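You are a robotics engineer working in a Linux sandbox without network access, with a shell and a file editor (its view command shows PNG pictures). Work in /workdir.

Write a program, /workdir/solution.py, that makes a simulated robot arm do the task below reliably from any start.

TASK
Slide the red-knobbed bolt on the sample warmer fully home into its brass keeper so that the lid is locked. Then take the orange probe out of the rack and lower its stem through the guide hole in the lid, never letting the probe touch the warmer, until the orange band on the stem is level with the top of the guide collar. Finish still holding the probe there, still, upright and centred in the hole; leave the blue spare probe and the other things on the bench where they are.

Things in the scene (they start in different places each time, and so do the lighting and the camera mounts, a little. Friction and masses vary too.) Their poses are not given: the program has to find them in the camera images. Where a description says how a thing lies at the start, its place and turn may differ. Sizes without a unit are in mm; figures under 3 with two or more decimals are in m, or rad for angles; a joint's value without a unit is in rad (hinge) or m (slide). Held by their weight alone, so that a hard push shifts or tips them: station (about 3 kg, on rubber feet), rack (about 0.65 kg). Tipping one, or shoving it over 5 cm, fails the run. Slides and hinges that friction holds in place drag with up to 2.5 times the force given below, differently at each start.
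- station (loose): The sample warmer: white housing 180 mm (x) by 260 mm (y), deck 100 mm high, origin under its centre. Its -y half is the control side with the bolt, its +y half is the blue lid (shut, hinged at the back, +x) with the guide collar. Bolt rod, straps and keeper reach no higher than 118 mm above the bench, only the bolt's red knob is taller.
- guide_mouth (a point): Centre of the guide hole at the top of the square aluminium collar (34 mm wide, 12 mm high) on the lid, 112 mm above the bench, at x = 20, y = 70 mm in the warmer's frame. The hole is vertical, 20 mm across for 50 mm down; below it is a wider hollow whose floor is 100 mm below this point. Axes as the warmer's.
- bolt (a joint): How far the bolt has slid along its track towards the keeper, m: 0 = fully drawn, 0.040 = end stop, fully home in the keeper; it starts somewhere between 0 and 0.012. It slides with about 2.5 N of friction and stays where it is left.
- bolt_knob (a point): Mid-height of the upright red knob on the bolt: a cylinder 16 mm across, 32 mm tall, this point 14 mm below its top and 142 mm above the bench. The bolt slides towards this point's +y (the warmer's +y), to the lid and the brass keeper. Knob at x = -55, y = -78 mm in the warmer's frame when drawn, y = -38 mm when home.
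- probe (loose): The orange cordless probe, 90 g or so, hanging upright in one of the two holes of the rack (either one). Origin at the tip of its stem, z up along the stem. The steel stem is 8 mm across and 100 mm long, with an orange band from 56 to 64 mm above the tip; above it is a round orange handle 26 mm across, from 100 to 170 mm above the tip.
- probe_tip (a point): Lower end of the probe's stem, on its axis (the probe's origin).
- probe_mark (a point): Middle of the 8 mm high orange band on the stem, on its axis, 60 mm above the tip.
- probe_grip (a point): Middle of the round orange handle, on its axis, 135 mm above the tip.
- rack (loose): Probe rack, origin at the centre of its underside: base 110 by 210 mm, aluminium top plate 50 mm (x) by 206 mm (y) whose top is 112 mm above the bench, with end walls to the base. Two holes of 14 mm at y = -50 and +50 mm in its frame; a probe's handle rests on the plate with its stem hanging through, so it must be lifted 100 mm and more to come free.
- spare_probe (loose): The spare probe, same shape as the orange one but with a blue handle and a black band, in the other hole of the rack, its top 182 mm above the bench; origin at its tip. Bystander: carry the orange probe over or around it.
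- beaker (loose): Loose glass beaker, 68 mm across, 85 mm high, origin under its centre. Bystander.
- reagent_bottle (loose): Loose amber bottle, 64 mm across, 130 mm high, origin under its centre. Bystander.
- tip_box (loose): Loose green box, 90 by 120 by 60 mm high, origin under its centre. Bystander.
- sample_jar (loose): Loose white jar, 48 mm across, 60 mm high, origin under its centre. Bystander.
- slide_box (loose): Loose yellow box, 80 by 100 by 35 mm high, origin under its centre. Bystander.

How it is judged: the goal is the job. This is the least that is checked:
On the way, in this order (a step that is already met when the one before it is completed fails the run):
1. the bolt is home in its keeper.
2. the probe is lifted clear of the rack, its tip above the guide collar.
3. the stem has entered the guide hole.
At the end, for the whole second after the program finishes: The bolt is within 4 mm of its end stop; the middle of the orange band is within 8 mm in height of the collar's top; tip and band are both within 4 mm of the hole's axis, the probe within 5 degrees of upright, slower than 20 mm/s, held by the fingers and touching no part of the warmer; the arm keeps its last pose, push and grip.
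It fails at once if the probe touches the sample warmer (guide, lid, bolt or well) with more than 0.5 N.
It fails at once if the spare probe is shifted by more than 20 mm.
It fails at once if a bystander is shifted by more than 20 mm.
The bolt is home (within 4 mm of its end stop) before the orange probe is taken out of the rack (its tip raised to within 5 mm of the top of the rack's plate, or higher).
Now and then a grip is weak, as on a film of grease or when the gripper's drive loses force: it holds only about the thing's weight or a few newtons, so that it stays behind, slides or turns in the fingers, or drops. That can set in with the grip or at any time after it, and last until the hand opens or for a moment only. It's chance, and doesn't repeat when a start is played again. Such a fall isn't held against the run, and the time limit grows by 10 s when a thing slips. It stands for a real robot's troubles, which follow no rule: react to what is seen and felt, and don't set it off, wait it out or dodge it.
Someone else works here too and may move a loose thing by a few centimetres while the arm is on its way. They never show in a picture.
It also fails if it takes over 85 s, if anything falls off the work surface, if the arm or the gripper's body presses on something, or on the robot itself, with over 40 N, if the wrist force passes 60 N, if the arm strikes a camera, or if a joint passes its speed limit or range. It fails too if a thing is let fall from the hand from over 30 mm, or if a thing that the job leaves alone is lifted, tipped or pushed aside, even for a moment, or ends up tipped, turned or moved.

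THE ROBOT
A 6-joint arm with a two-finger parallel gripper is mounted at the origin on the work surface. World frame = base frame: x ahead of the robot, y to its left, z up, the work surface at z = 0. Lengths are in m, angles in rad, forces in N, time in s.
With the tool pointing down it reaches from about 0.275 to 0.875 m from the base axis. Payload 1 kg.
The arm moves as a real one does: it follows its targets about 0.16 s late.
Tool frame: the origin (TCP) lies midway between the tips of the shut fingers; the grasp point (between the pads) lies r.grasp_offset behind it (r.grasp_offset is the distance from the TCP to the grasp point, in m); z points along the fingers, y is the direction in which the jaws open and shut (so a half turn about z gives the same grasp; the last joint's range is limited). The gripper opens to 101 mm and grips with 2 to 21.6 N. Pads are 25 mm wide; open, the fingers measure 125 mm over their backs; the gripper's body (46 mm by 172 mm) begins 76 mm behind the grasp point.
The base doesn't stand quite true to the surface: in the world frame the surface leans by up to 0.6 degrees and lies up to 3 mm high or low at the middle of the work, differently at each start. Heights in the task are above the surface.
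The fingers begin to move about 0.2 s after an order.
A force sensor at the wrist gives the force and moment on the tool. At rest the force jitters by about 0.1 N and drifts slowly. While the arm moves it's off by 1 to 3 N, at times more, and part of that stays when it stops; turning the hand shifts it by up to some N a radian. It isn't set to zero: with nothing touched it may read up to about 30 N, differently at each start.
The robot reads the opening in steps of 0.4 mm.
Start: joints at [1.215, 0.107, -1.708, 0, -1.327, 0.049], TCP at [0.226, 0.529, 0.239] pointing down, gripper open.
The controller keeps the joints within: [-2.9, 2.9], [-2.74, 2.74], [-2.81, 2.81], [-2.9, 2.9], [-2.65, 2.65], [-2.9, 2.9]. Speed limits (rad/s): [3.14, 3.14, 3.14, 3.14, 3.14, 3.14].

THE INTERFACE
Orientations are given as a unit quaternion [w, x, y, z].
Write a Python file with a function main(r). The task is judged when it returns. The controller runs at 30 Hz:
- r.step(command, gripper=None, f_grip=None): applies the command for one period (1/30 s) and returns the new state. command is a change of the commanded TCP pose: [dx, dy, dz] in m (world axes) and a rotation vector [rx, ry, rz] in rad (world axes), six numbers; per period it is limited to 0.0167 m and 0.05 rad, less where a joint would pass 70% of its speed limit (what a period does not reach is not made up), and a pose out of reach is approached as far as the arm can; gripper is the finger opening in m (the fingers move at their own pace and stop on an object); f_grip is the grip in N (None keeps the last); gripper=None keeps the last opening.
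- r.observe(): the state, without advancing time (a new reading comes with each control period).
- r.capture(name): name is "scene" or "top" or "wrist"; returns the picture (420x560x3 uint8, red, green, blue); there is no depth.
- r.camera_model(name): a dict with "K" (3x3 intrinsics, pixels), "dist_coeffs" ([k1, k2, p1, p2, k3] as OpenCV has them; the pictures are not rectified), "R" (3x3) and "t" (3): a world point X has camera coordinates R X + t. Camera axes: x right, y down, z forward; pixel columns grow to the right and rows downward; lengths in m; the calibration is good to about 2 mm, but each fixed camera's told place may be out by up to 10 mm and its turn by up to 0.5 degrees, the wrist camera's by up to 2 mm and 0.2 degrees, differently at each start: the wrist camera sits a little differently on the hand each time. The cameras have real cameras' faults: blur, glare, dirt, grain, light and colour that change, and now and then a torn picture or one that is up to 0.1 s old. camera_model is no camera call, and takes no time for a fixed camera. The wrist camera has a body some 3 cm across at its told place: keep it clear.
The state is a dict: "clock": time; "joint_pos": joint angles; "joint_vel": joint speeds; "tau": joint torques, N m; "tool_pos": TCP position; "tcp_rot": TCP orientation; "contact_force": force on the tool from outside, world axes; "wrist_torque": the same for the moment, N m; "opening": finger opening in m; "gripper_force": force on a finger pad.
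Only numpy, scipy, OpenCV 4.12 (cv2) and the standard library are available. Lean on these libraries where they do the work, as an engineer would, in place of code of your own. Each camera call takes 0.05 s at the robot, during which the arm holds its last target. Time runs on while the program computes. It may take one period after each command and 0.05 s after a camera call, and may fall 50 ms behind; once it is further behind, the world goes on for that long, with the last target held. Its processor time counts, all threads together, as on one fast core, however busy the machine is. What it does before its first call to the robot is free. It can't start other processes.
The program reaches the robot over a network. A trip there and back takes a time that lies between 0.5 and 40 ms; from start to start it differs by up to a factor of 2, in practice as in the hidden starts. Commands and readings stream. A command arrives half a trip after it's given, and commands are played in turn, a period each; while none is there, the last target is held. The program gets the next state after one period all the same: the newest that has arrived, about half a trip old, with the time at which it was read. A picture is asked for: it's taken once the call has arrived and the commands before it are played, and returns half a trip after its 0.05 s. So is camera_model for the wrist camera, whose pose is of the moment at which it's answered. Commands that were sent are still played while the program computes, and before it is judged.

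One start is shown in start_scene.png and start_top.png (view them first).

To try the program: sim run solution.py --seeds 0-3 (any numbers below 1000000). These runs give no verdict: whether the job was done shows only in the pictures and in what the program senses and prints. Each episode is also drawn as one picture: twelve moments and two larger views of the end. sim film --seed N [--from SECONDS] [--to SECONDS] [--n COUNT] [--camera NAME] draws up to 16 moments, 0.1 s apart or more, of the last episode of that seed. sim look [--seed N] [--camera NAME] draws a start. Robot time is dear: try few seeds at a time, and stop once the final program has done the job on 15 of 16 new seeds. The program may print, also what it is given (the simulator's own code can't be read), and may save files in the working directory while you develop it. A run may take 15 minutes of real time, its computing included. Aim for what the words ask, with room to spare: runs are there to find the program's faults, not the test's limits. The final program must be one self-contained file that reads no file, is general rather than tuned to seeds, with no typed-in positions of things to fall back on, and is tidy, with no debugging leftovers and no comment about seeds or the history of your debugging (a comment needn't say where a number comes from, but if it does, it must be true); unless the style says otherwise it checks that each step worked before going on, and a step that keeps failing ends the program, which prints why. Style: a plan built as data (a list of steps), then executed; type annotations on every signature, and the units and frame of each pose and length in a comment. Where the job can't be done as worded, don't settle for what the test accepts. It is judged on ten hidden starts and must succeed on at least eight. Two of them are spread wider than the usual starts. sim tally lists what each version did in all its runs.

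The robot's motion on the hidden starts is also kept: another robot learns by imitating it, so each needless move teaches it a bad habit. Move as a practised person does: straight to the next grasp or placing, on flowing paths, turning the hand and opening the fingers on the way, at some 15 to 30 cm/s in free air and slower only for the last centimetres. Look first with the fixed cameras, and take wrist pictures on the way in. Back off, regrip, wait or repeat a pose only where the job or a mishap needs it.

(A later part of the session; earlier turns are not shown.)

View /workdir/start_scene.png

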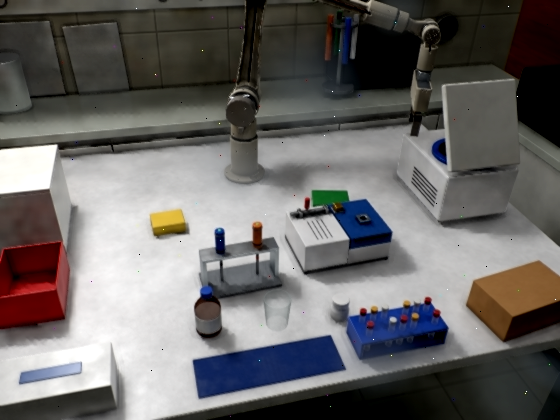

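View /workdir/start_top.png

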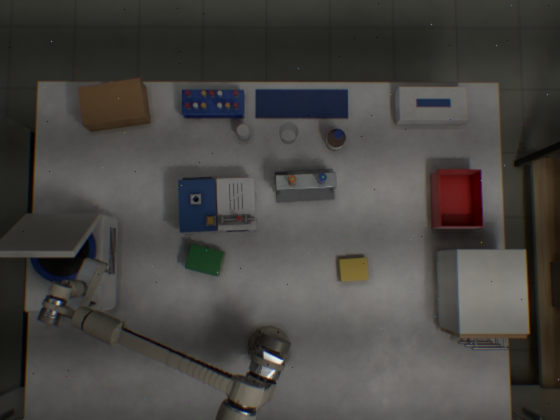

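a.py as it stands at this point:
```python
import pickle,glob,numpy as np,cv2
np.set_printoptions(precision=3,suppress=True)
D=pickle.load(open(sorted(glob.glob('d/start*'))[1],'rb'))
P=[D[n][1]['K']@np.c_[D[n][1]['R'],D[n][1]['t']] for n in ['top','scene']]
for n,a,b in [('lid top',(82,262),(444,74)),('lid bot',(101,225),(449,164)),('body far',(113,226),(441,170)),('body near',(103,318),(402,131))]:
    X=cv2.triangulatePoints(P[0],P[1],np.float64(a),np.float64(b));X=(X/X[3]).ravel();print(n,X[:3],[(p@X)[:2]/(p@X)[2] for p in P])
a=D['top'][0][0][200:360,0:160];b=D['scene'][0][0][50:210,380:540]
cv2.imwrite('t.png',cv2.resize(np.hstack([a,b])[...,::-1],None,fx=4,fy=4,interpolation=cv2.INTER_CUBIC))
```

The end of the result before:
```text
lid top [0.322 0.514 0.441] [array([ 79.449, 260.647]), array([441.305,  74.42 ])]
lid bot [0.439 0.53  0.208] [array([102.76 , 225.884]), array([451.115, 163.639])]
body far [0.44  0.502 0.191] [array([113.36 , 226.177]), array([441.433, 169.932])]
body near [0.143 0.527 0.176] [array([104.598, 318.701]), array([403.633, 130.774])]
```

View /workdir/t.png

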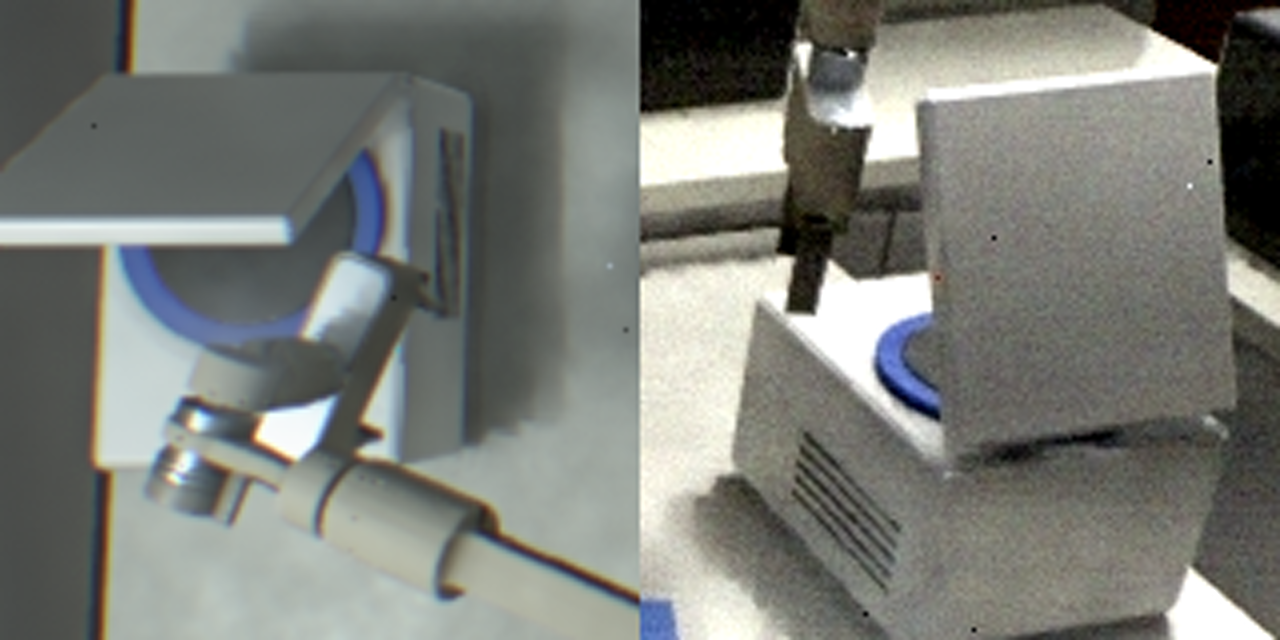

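```bash
cd /workdir; cat > rec.py <<'E'

# ---- development recorder ----
import pickle as _pk, time as _tm, traceback as _tb
_main = main
class _Rec:
    def __init__(s, r): s.r=r; s.log=[]; s.grasp_offset=r.grasp_offset
    def step(s,c,gripper=None,f_grip=None):
        o=s.r.step(c,gripper,f_grip); s.log.append(('step',np.array(c),gripper,f_grip,o)); return o
    def observe(s):
        o=s.r.observe(); s.log.append(('obs',o)); return o
    def capture(s,n):
        a=s.r.observe(); i=s.r.capture(n); s.log.append(('cap',n,i,a,s.r.observe())); return i
    def camera_model(s,n):
        m=s.r.camera_model(n); s.log.append(('mod',n,m,s.r.observe())); return m
def main(r):
    w=_Rec(r)
    try: _main(w)
    except Exception: print(_tb.format_exc())
    finally:
        t=[e for e in w.log if e[0]=='mod' and e[1]=='top'][0][2]['t']
        f=f'/workdir/d/{TAG}_{int(abs(t[0]+t[1])*1e6)%10000:04d}.pkl'
        _pk.dump(w.log,open(f,'wb')); print(f)
E
cat > a.py <<'E'
import pickle,glob,numpy as np,cv2
D=pickle.load(open(sorted(glob.glob('d/start*'))[1],'rb'));m=D['top'][1]
def bp(u,v,z):
    u=u/5+120-.4;v=v/5+130-.4
    d=m['R'].T@np.linalg.solve(m['K'],[u,v,1]);c=-m['R'].T@m['t'];return c+d*(z-c[2])/d[2]
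print(bp(398,330,.112),bp(551,498,.156),bp(1183,343,.182),bp(1045,405,.182))
E
python3 a.py
```

```text
[0.54903205 0.23593288 0.112     ] [0.42896952 0.12725952 0.156     ] [ 0.52419701 -0.28894541  0.182     ] [ 0.48426879 -0.1978632   0.182     ]
```

```bash
cd /workdir; cat > p1.py <<'E'
import numpy as np
from scipy.spatial.transform import Rotation as Ro
TAG='p1'
def main(r):
    for n in ['top','scene','wrist']: r.camera_model(n); r.capture(n)
    P=np.array([0.226,0.529,0.239,1.166])
    def go(q,g=None,pics=0,v=0.2):
        nonlocal P
        q=np.array(q);n=int(30*max(1.9*np.linalg.norm((q-P)[:3])/v/1.3,0.6));P0=P.copy()
        for i in range(1,n+1):
            u=i/n;x=P0+(q-P0)*(10*u**3-15*u**4+6*u**5);d=x-P;P=x
            r.step([*d[:3],0,0,d[3]],g,20)
            if pics and i%pics==0 and u>.4: r.capture('wrist')
    def look():
        for _ in range(15): r.step(np.zeros(6))
        r.capture('wrist');r.camera_model('wrist');print(P,r.observe()['tool_pos']-P[:3])
    go([.25,.35,.25,.7],.06)
    go([.429,.127,.25,-.33],pics=10);look()
    go([.429,.127,.18,-.33]);look()
    go([.549,.236,.3,-.33]);look()
    go([.549,.236,.25,-.33]);look()
    go([.524,-.289,.27,-.33],pics=10);look()
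    go([.524,-.289,.21,-.33]);look()
    go([.524,-.289,.135,-.33],.09);look()
    go([.524,-.289,.21,-.33]);
E
cat p1.py rec.py > run.py; sim run run.py --seeds 0
```

```text
seed 0: ran (18.5 s)
  peaks (forces smoothed over 0.04 s; joint_speed as a share of its limit): {'wrist_N': 1.69, 'joint_speed': 0.21}
  printed:
    [ 0.429  0.127  0.25  -0.33 ] [ 0.00044072 -0.00039927 -0.00047367]
    [ 0.429  0.127  0.18  -0.33 ] [ 0.0006838  -0.00034544 -0.00011459]
    [ 0.549  0.236  0.3   -0.33 ] [ 0.00040069 -0.00052568 -0.00092809]
    [ 0.549  0.236  0.25  -0.33 ] [ 0.0006092  -0.00040703 -0.00019209]
    [ 0.524 -0.289  0.27  -0.33 ] [ 0.00046237 -0.00044212 -0.00047981]
    [ 0.524 -0.289  0.21  -0.33 ] [ 6.36050294e-04 -5.74637686e-04 -6.71045726e-05]
    [ 0.524 -0.289  0.135 -0.33 ] [ 7.48022897e-04 -6.37297277e-04  3.53050507e-05]
    /workdir/d/p1_8293.pkl
seed 0 drawn, picture: /workdir/pics/film_3_0.png
1 run
```

```bash
cd /workdir; cat > a.py <<'E'
import pickle,glob,numpy as np,cv2
from scipy.spatial.transform import Rotation as Ro
np.set_printoptions(precision=4,suppress=True,linewidth=200)
L=pickle.load(open('d/p1_8293.pkl','rb'))
I=[]
P=np.array([0.226,0.529,0.239]);k=0
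for j,e in enumerate(L):
    if e[0]=='cap':
        print('cap',e[1],e[3]['clock'],e[4]['clock'])
        if e[1]=='wrist':I.append(e[2][...,::-1])
    if e[0]=='mod' and e[1]=='wrist':
        s=e[3];m=e[2];Rt=Ro.from_quat(s['tcp_rot'],scalar_first=True).as_matrix()
        print('mount',s['clock'],Rt.T@(-m['R'].T@m['t']-s['tool_pos']),Ro.from_matrix(Rt.T@m['R'].T).as_rotvec(),Rt[:,2],np.arctan2(Rt[1,0],Rt[0,0]))
    if e[0]=='step':
        P=P+e[1][:3];k+=1;s=e[4]
        if k<140 and (k%3==0 or 72<k<100):print(round(s['clock'],3),P,s['tool_pos'],s['contact_force'],s['opening'],s['joint_vel'][0].round(3))
print(len(I));I=I[1:]
while len(I)%3:I.append(I[0]*0)
cv2.imwrite('t.png',np.vstack([np.hstack(I[i:i+3]) for i in range(0,9,3)]))
cv2.imwrite('s.png',np.vstack([np.hstack(I[i:i+3]) for i in range(9,len(I),3)]))
E
python3 a.py
```

View /workdir/t.png

View /workdir/s.png

```text
cap top 0.0 0.0667
cap scene 0.0667 0.15
mount 0.1833 [ 0.0656  0.0057 -0.1489] [-0.1953 -0.1957  1.5617] [-0.0075 -0.0126 -0.9999] 1.1652784179033866
cap wrist 0.1833 0.2667
0.367 [0.2261 0.5283 0.239 ] [0.2234 0.5227 0.2306] [  9.1632  18.5696 -31.4543] 0.1008 0.002
0.467 [0.2267 0.5239 0.2393] [0.2235 0.5228 0.231 ] [  9.2442  18.5392 -31.4501] 0.1008 -0.001
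0.567 [0.228  0.5139 0.2399] [0.2242 0.5222 0.2324] [  9.2078  19.2402 -32.6043] 0.096 -0.03
0.667 [0.2302 0.498  0.2409] [0.2262 0.5186 0.2363] [  9.2594  19.6323 -30.8428] 0.0828 -0.072
0.767 [0.233  0.4769 0.2422] [0.2283 0.5082 0.2386] [  7.9636  18.8227 -30.2607] 0.0688 -0.129
0.867 [0.2363 0.4524 0.2437] [0.2309 0.4917 0.2404] [  9.3322  18.4541 -32.1235] 0.061200000000000004 -0.18
0.967 [0.2397 0.4266 0.2453] [0.234  0.4705 0.2423] [  8.5879  18.0146 -32.3703] 0.060000000000000005 -0.232
1.067 [0.243  0.4021 0.2468] [0.2374 0.4462 0.2444] [  9.7581  20.1517 -31.4301] 0.060000000000000005 -0.268
1.167 [0.2458 0.381  0.2481] [0.2407 0.4213 0.2464] [ 10.7869  18.0854 -32.1741] 0.060000000000000005 -0.286
1.267 [0.248  0.3651 0.2491] [0.2438 0.398  0.2481] [ 10.0214  18.2549 -31.5452] 0.060000000000000005 -0.275
1.367 [0.2493 0.3551 0.2497] [0.2464 0.3782 0.2494] [ 10.4269  19.4721 -32.1021] 0.060000000000000005 -0.232
1.467 [0.2499 0.3507 0.25  ] [0.2482 0.3635 0.2503] [ 10.8548  17.4825 -31.6298] 0.060000000000000005 -0.165
1.567 [0.25 0.35 0.25] [0.2495 0.3551 0.2505] [ 10.3872  17.7353 -31.3708] 0.060000000000000005 -0.09
1.667 [0.2502 0.3498 0.25  ] [0.2501 0.3513 0.2501] [ 11.2062  17.7751 -31.5656] 0.060000000000000005 -0.031
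1.767 [0.2514 0.3483 0.25  ] [0.2503 0.3501 0.2497] [ 10.7793  18.3927 -31.8589] 0.060000000000000005 -0.014
1.867 [0.2544 0.3446 0.25  ] [0.2508 0.3492 0.2494] [ 10.9695  18.186  -31.4672] 0.060000000000000005 -0.037
1.967 [0.2595 0.3382 0.25  ] [0.2526 0.3469 0.2493] [ 11.1597  17.9691 -31.6299] 0.060000000000000005 -0.09
2.067 [0.267  0.3288 0.25  ] [0.2562 0.3425 0.2494] [ 10.8143  17.7918 -31.8305] 0.060000000000000005 -0.163
2.167 [0.2769 0.3164 0.25  ] [0.2619 0.3354 0.2495] [ 10.2611  18.2411 -31.8875] 0.060000000000000005 -0.248
2.267 [0.289  0.3014 0.25  ] [0.27   0.3254 0.2495] [ 10.6805  18.5952 -30.8045] 0.060000000000000005 -0.336
2.367 [0.3029 0.2841 0.25  ] [0.2804 0.3127 0.2496] [ 10.342   18.0889 -31.8867] 0.060000000000000005 -0.419
2.467 [0.3181 0.2652 0.25  ] [0.2927 0.2974 0.2497] [ 11.1596  18.1436 -31.2982] 0.060000000000000005 -0.498
2.567 [0.3341 0.2452 0.25  ] [0.3067 0.2801 0.2498] [ 11.4035  17.0653 -30.8903] 0.060000000000000005 -0.56
cap wrist 2.5667 2.65
2.75 [0.3503 0.225  0.25  ] [0.3305 0.2503 0.2497] [ 12.3346  17.5511 -32.3428] 0.060000000000000005 -0.273
2.783 [0.3556 0.2184 0.25  ] [0.3324 0.2475 0.2496] [ 11.8038  18.4094 -32.957 ] 0.060000000000000005 -0.349
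2.817 [0.3609 0.2118 0.25  ] [0.3357 0.2429 0.2498] [ 11.1395  18.0924 -31.5606] 0.060000000000000005 -0.457
2.85 [0.3661 0.2054 0.25  ] [0.3402 0.2373 0.2498] [ 12.3099  15.6595 -30.4721] 0.060000000000000005 -0.508
2.883 [0.3712 0.199  0.25  ] [0.3444 0.2318 0.2496] [ 11.972   15.5536 -31.0421] 0.060000000000000005 -0.511
2.917 [0.3761 0.1929 0.25  ] [0.3487 0.2261 0.2492] [ 12.7832  17.087  -31.824 ] 0.060000000000000005 -0.542
2.95 [0.3809 0.1869 0.25  ] [0.3534 0.2199 0.249 ] [ 12.3805  16.7927 -30.9897] 0.060000000000000005 -0.573
2.983 [0.3856 0.1811 0.25  ] [0.3585 0.2135 0.2489] [ 12.0046  15.017  -31.0052] 0.060000000000000005 -0.576
cap wrist 2.9833 3.0667
3.1 [0.39   0.1756 0.25  ] [0.3756 0.1924 0.2491] [ 13.7849  16.2162 -30.792 ] 0.060000000000000005 -0.458
3.133 [0.3942 0.1703 0.25  ] [0.3792 0.1878 0.249 ] [ 13.1562  14.5505 -31.4843] 0.060000000000000005 -0.32
3.167 [0.3983 0.1653 0.25  ] [0.3811 0.185  0.2487] [ 11.8767  15.6309 -32.1771] 0.060000000000000005 -0.239
3.2 [0.4021 0.1606 0.25  ] [0.3827 0.1825 0.2486] [ 10.7385  16.3869 -31.709 ] 0.060000000000000005 -0.285
3.233 [0.4056 0.1561 0.25  ] [0.3857 0.1788 0.2488] [ 11.7701  15.9506 -32.0357] 0.060000000000000005 -0.363
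3.267 [0.4089 0.152  0.25  ] [0.3895 0.1744 0.2489] [ 12.6434  15.4467 -30.6359] 0.060000000000000005 -0.388
3.3 [0.412  0.1482 0.25  ] [0.3932 0.1702 0.249 ] [ 12.5405  15.0694 -31.6643] 0.060000000000000005 -0.37
3.333 [0.4147 0.1448 0.25  ] [0.3964 0.1661 0.2489] [ 12.3774  15.3076 -32.0598] 0.060000000000000005 -0.368
3.367 [0.4173 0.1416 0.25  ] [0.3997 0.1617 0.2489] [ 11.8109  14.6247 -31.5659] 0.060000000000000005 -0.378
3.4 [0.4195 0.1388 0.25  ] [0.4032 0.1573 0.2488] [ 11.6405  14.6255 -30.873 ] 0.060000000000000005 -0.363
cap wrist 3.4 3.4833
3.517 [0.4215 0.1364 0.25  ] [0.4135 0.1444 0.2486] [ 13.0458  15.1149 -32.1235] 0.060000000000000005 -0.244
3.55 [0.4232 0.1342 0.25  ] [0.4156 0.1419 0.2486] [ 13.1562  13.7708 -32.1321] 0.060000000000000005 -0.167
3.583 [0.4246 0.1324 0.25  ] [0.4168 0.1405 0.2486] [ 12.3243  14.8596 -31.5955] 0.060000000000000005 -0.112
3.617 [0.4259 0.1309 0.25  ] [0.4177 0.1394 0.2487] [ 11.3893  15.4515 -32.291 ] 0.060000000000000005 -0.123
3.65 [0.4268 0.1297 0.25  ] [0.4192 0.1378 0.2489] [ 11.2809  15.4506 -31.9271] 0.060000000000000005 -0.151
3.683 [0.4276 0.1287 0.25  ] [0.4211 0.1359 0.2492] [ 12.2836  14.8888 -31.1986] 0.060000000000000005 -0.152
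3.717 [0.4282 0.128  0.25  ] [0.4227 0.1343 0.2493] [ 12.0846  14.7937 -31.4575] 0.060000000000000005 -0.13
3.75 [0.4286 0.1275 0.25  ] [0.4239 0.1329 0.2493] [ 12.1652  15.2059 -31.7921] 0.060000000000000005 -0.115
3.783 [0.4288 0.1272 0.25  ] [0.425  0.1315 0.2493] [ 12.1371  14.6583 -31.0082] 0.060000000000000005 -0.11
3.817 [0.4289 0.1271 0.25  ] [0.4261 0.1303 0.2493] [ 12.9231  14.9332 -31.4827] 0.060000000000000005 -0.095
cap wrist 3.8167 3.9
4.0 [0.429 0.127 0.25 ] [0.4289 0.1272 0.2494] [ 11.7097  15.2883 -31.5437] 0.060000000000000005 -0.016
4.1 [0.429 0.127 0.25 ] [0.4292 0.1268 0.2495] [ 12.003   15.0161 -31.4438] 0.060000000000000005 -0.005
4.2 [0.429 0.127 0.25 ] [0.4293 0.1267 0.2495] [ 12.0347  15.2112 -31.3486] 0.060000000000000005 -0.003
4.3 [0.429 0.127 0.25 ] [0.4293 0.1267 0.2495] [ 12.0751  15.1986 -31.3871] 0.060000000000000005 -0.001
4.4 [0.429 0.127 0.25 ] [0.4294 0.1266 0.2495] [ 11.8842  15.2538 -31.3268] 0.060000000000000005 -0.001
cap wrist 4.4667 4.55
mount 4.5833 [ 0.0656  0.0057 -0.1489] [-0.1954 -0.1957  1.5618] [-0.      0.0001 -1.    ] -0.3299180878380831
4.617 [0.429  0.127  0.2499] [0.4294 0.1266 0.2495] [ 11.9504  15.0088 -31.5893] 0.060000000000000005 -0.002
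4.717 [0.429  0.127  0.2447] [0.4295 0.1266 0.2495] [ 11.9702  15.1697 -31.4579] 0.060000000000000005 0.0
4.817 [0.429  0.127  0.2291] [0.4307 0.1269 0.249 ] [ 12.1167  15.0152 -31.0908] 0.060000000000000005 -0.0
4.917 [0.429  0.127  0.2078] [0.4316 0.1273 0.2418] [ 12.611   15.0956 -29.948 ] 0.060000000000000005 -0.0
5.017 [0.429  0.127  0.1894] [0.4306 0.127  0.2238] [ 12.7639  14.2268 -31.4291] 0.060000000000000005 -0.001
5.117 [0.429  0.127  0.1808] [0.4294 0.1266 0.2034] [ 11.173   15.0519 -32.2761] 0.060000000000000005 0.0
5.217 [0.429 0.127 0.18 ] [0.4284 0.1262 0.1878] [ 12.8462  14.1954 -32.1296] 0.060000000000000005 -0.002
5.317 [0.429 0.127 0.18 ] [0.4284 0.1262 0.1811] [ 12.1767  14.8878 -32.5762] 0.060000000000000005 0.001
cap wrist 5.6833 5.7667
mount 5.8 [ 0.0656  0.0057 -0.1489] [-0.1953 -0.1958  1.5618] [ 0.0007  0.0004 -1.    ] -0.3300652410413372
cap wrist 7.7667 7.85
mount 7.8833 [ 0.0656  0.0057 -0.1489] [-0.1954 -0.1958  1.5618] [-0.0007 -0.0003 -1.    ] -0.3300396033975952
cap wrist 8.9833 9.0667
mount 9.1 [ 0.0655  0.0057 -0.1489] [-0.1953 -0.1958  1.5617] [ 0.0006  0.0002 -1.    ] -0.32994891644096563
cap wrist 10.7667 10.85
cap wrist 11.1833 11.2667
cap wrist 11.6 11.6833
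cap wrist 12.0167 12.1
cap wrist 12.4333 12.5167
cap wrist 12.85 12.9333
cap wrist 13.2667 13.35
cap wrist 14.0167 14.1
mount 14.1333 [ 0.0656  0.0057 -0.1489] [-0.1953 -0.1958  1.5618] [-0.  0. -1.] -0.32992582110533075
cap wrist 15.2333 15.3167
mount 15.35 [ 0.0655  0.0057 -0.1488] [-0.1954 -0.1958  1.5618] [ 0.0006 -0.0004 -1.    ] -0.3299184462528565
cap wrist 16.45 16.5333
mount 16.5667 [ 0.0655  0.0057 -0.1488] [-0.1954 -0.1959  1.5618] [ 0.001  -0.0004 -1.    ] -0.3300536371471602
19
```

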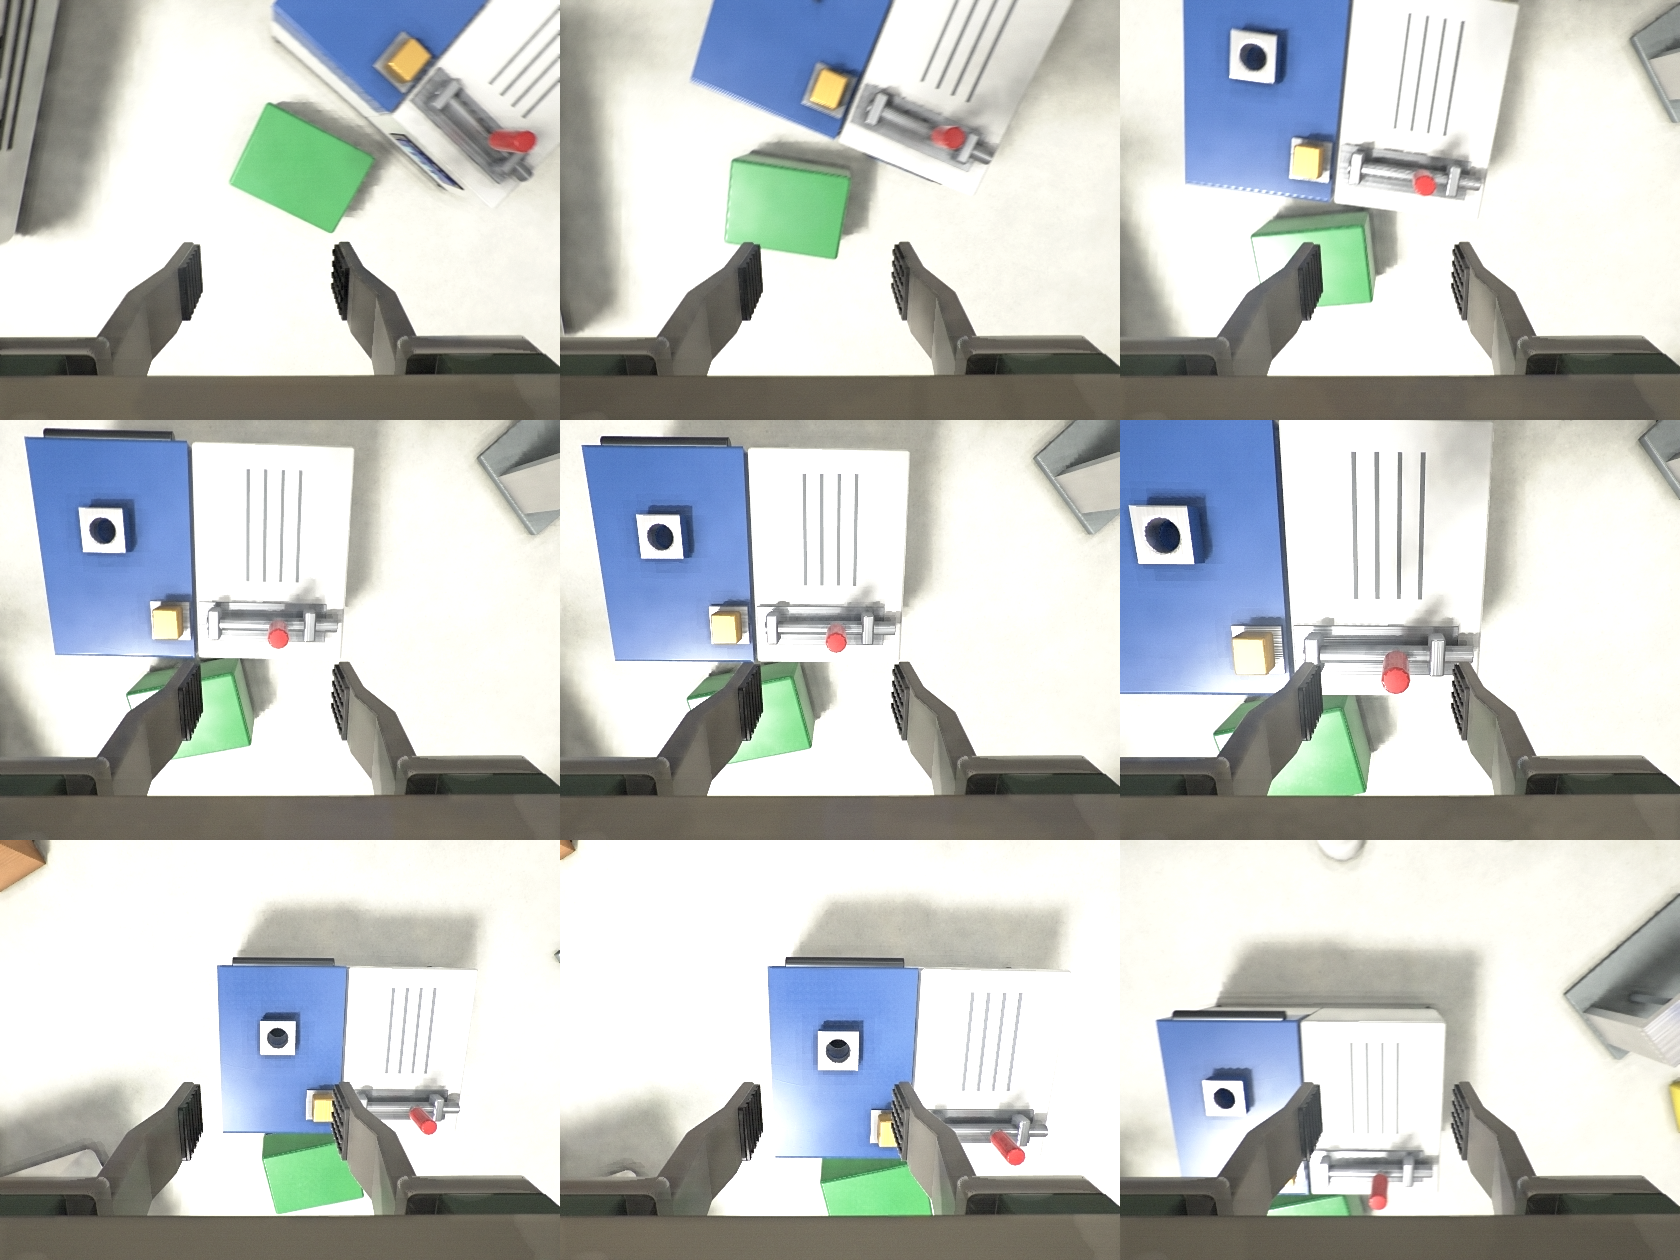

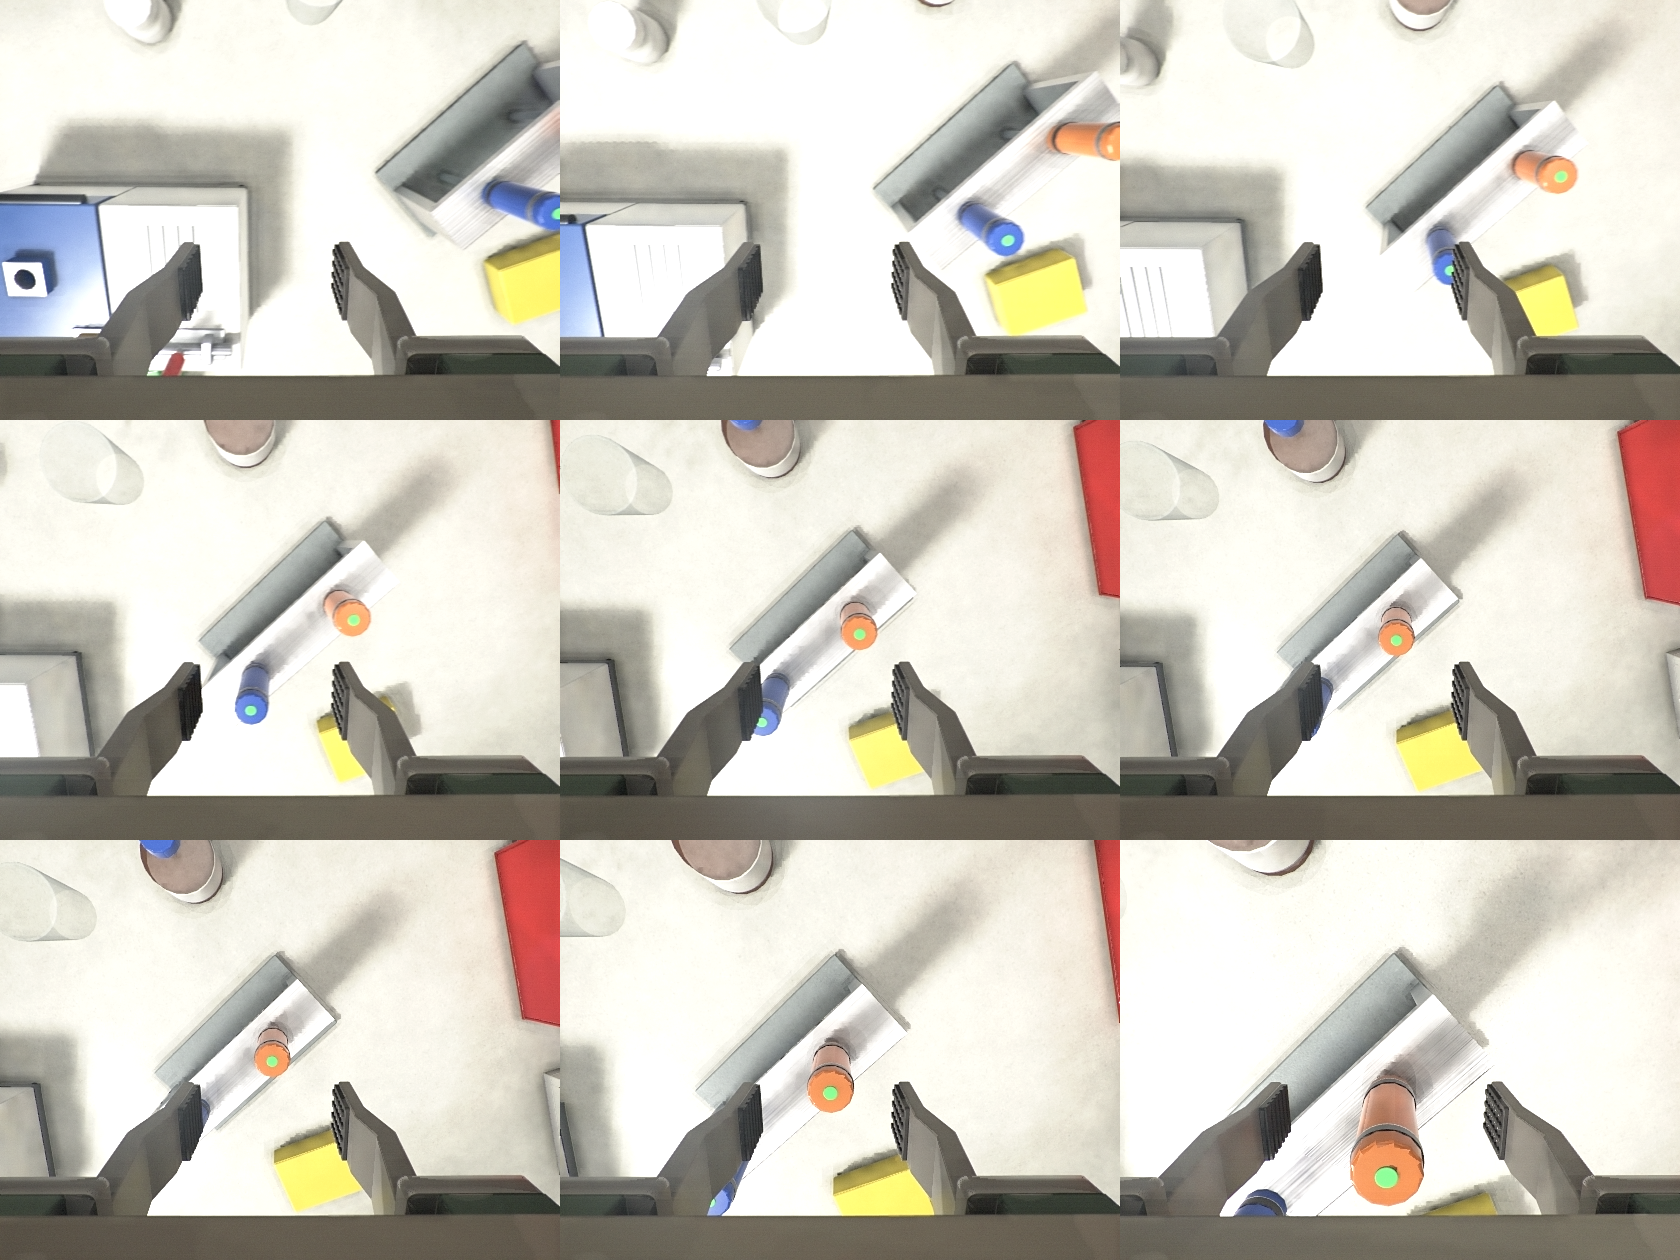

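```bash
cd /workdir; cat > a.py <<'E'
import pickle,glob,numpy as np,cv2
from scipy.spatial.transform import Rotation as Ro
np.set_printoptions(precision=4,suppress=True,linewidth=200)
L=pickle.load(open('d/p1_8293.pkl','rb'))
V=[(e[2],L[j+1][2]) for j,e in enumerate(L[:-1]) if e[0]=='cap' and e[1]=='wrist' and L[j+1][0]=='mod']
def ray(m,p):
    x=cv2.undistortPoints(np.float64(p).reshape(1,1,2),m['K'],m['dist_coeffs']).ravel();d=m['R'].T@[*x,1];return -m['R'].T@m['t'],d/np.linalg.norm(d)
def tri(rs):
    A=sum(np.eye(3)-np.outer(d,d) for c,d in rs);b=sum((np.eye(3)-np.outer(d,d))@c for c,d in rs);return np.linalg.solve(A,b)
rs=[]
for im,m in V[4:]:
    f=im.astype(int);g=(f[...,1]-np.maximum(f[...,0],f[...,2])>30);g[:,:230]=0
    ys,xs=np.nonzero(g);c,d=ray(m,(xs.mean(),ys.mean()));rs.append((c,d));print(c+d*(.183-c[2])/d[2],2*np.sqrt(len(xs)/np.pi)/342*(c[2]-.183))
print(tri(rs))
def rect(im,m,o,yaw,z,xr,yr,res):
    X,Y=np.meshgrid(np.arange(xr[1],xr[0],-res),np.arange(yr[1],yr[0],-res),indexing='ij')
    P=np.stack([X,Y,0*X+z],-1).reshape(-1,3)@Ro.from_euler('z',yaw).as_matrix().T+o
    uv=cv2.projectPoints(P,cv2.Rodrigues(m['R'])[0],m['t'],m['K'],m['dist_coeffs'])[0].reshape(*X.shape,2).astype('f')
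    return cv2.remap(im,uv,None,cv2.INTER_CUBIC)
c,d=ray(V[0][1],(101,116));h=c+d*(.112-c[2])/d[2];print(h)
yaw=-.345;o=h-Ro.from_euler('z',yaw).apply([.02,.07,.112])
R=rect(*V[0],o,yaw,.1,(-.11,.11),(-.15,.15),.0002)
for x in range(0,1500,50):cv2.line(R,(x,0),(x,12),(255,0,0),1)
cv2.rectangle(R,(100,100),(750,1000),(255,0,0),1);cv2.rectangle(R,(100,100),(1400,1000),(255,0,0),1)
cv2.imwrite('t.png',R[...,::-1])
def z(im,x,y,w=70):return cv2.resize(im[y-w:y+w,x-w:x+w,::-1],(560,560),interpolation=cv2.INTER_CUBIC)
cv2.imwrite('s.png',np.vstack([np.hstack([z(V[0][0],101,116,40),z(V[2][0],277,198,35),z(V[3][0],277,210,35)]),np.hstack([z(V[1][0],275,250,40),z(V[5][0],270,240,50),z(V[6][0],267,295,80)])]))
E
python3 a.py
```

View /workdir/t.png

View /workdir/s.png

```text
[ 0.5194 -0.2877  0.183 ] 0.006725696433084521
[ 0.5192 -0.2882  0.183 ] 0.006638893425726761
[ 0.5186 -0.2887  0.183 ] 0.0062667045383482545
[ 0.5194 -0.2884  0.1838]
[0.54   0.2373 0.112 ]
```

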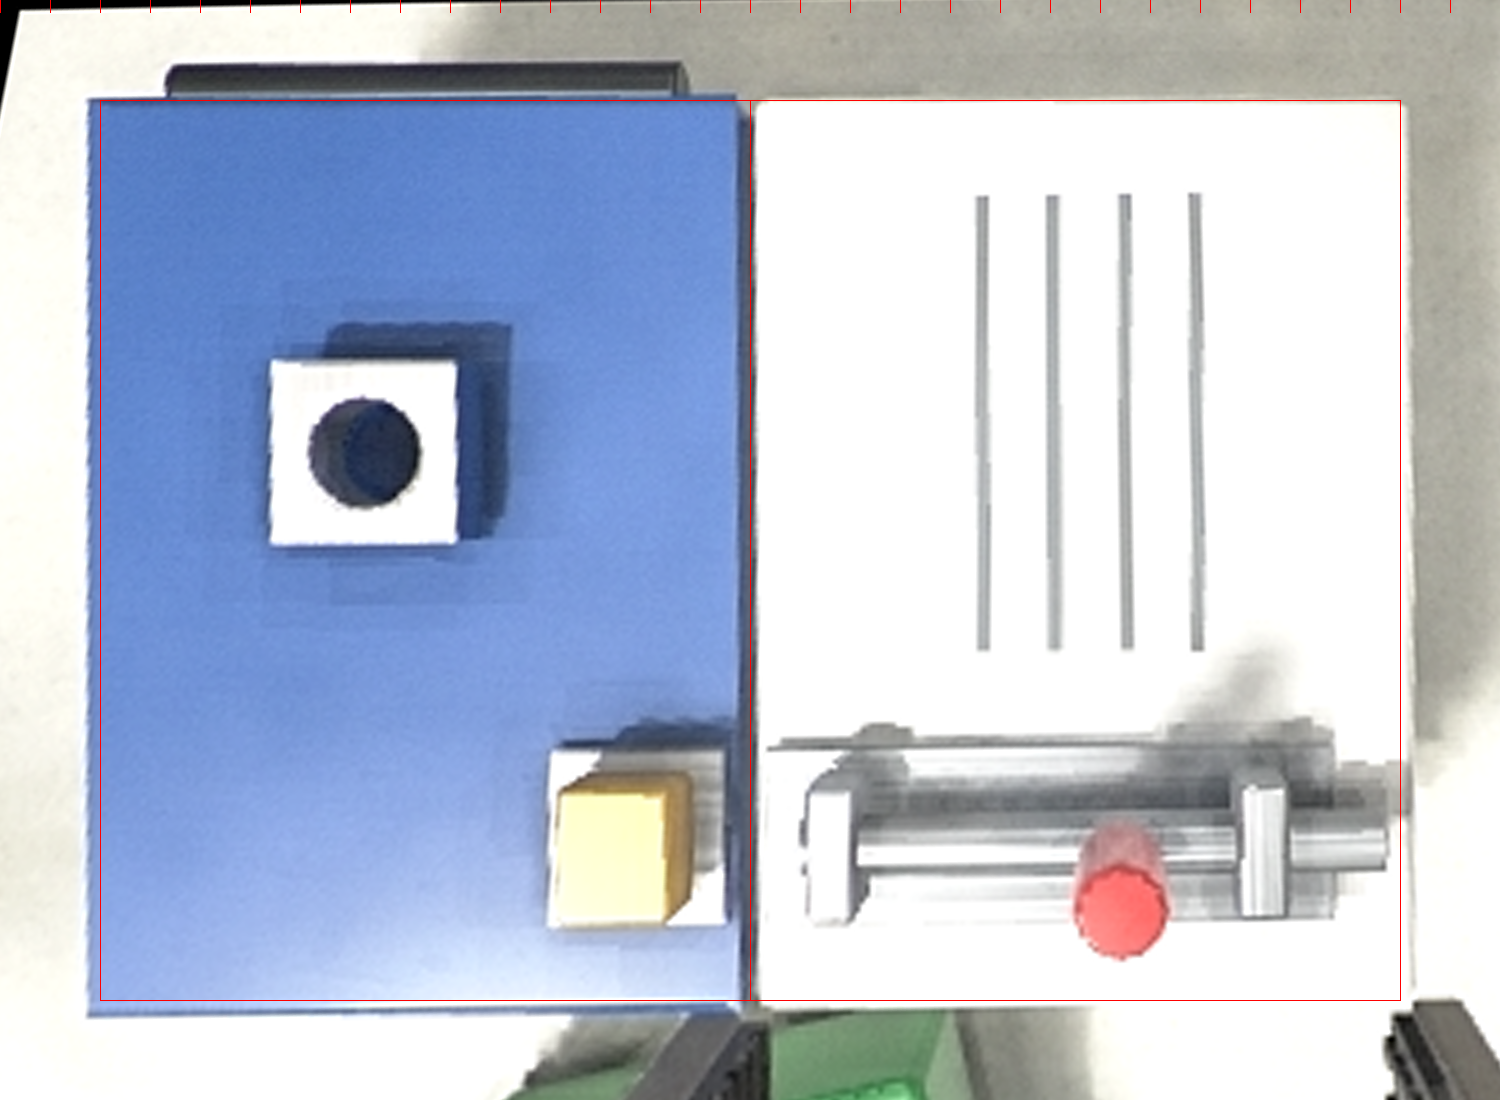

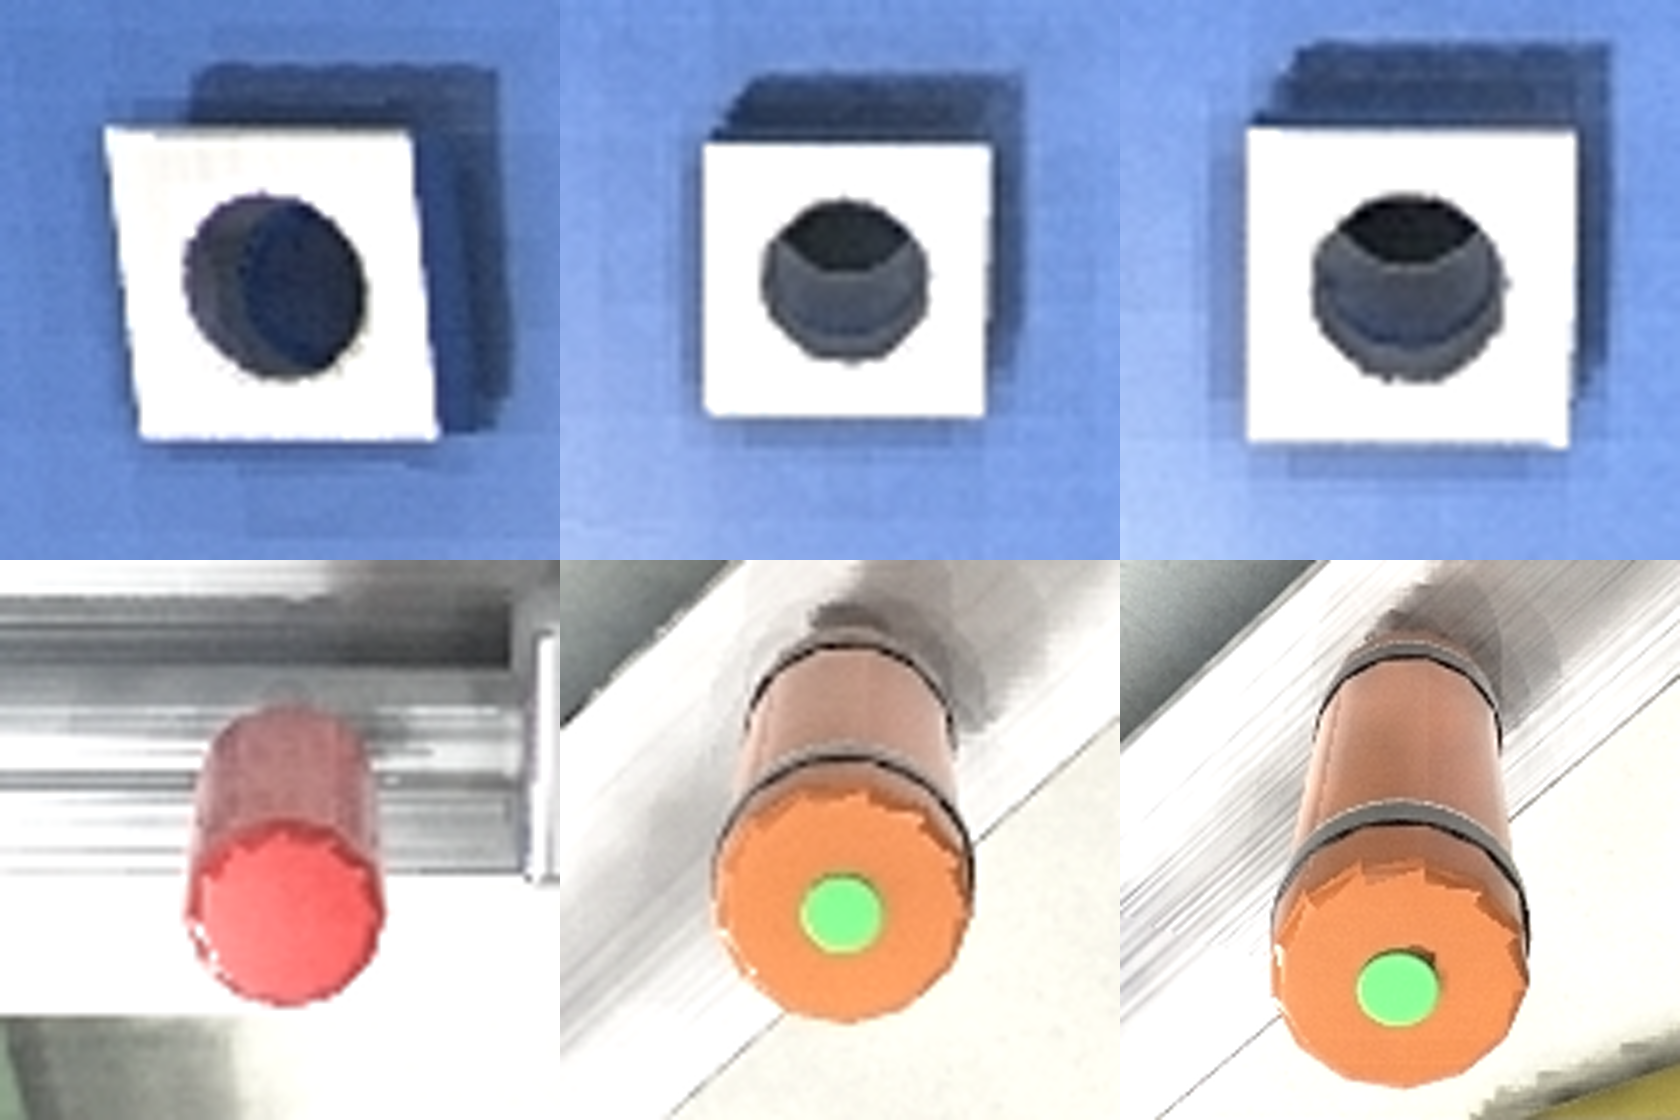

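```bash
cd /workdir; cat > a.py <<'E'
import pickle,glob,numpy as np,cv2
from scipy.spatial.transform import Rotation as Ro
np.set_printoptions(precision=4,suppress=True,linewidth=200)
L=pickle.load(open('d/p1_8293.pkl','rb'))
m=[e for e in L if e[0]=='mod'][-1][2]
Rm=Ro.from_rotvec([-0.1954,-0.1958,1.5618]);pm=np.array([0.0656,0.0057,-0.1489])
C=[e for e in L if e[0]=='cap' and e[1]=='wrist']
for e in C[12:17]:
    f=e[2].astype(int);g=(f[...,1]-np.maximum(f[...,0],f[...,2])>30);g[240:]=0
    ys,xs=np.nonzero(g);x=cv2.undistortPoints(np.float64([[[xs.mean(),ys.mean()]]]),m['K'],m['dist_coeffs']).ravel()
    o=[]
    for s in e[3:5]:
        R=Ro.from_quat(s['tcp_rot'],scalar_first=True);c=s['tool_pos']+R.apply(pm);d=(R*Rm).apply([*x,1]);o.append(c+d*(.1838-c[2])/d[2])
    print(o)
E
python3 a.py; mkdir -p looks; for s in $(seq 7 30); do for c in top scene; do f=$(sim look --seed $s --camera $c | cut -d' ' -f2); cp $f looks/${c}_$s.png; done; done; for s in 1 2 3 4 5 6; do cp pics/look_$((2*s-1)).png looks/top_$s.png; cp pics/look_$((2*s)).png looks/scene_$s.png; done
python3 -c "
import cv2,numpy as np
I=[cv2.imread(f'looks/top_{i}.png')[80:320,110:450] for i in range(7,31)]
I.append(I[0]*0)
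cv2.imwrite('t.png',np.vstack([np.hstack(I[i:i+5]) for i in range(0,25,5)]))"
```

View /workdir/t.png

```text
[array([ 0.5201, -0.2814,  0.1838]), array([ 0.5188, -0.299 ,  0.1838])]
[array([ 0.5199, -0.2833,  0.1838]), array([ 0.5189, -0.2957,  0.1838])]
[array([ 0.5197, -0.2853,  0.1838]), array([ 0.5192, -0.2918,  0.1838])]
[array([ 0.5195, -0.287 ,  0.1838]), array([ 0.5194, -0.2888,  0.1838])]
[array([ 0.5197, -0.2878,  0.1838]), array([ 0.5196, -0.2878,  0.1838])]
```

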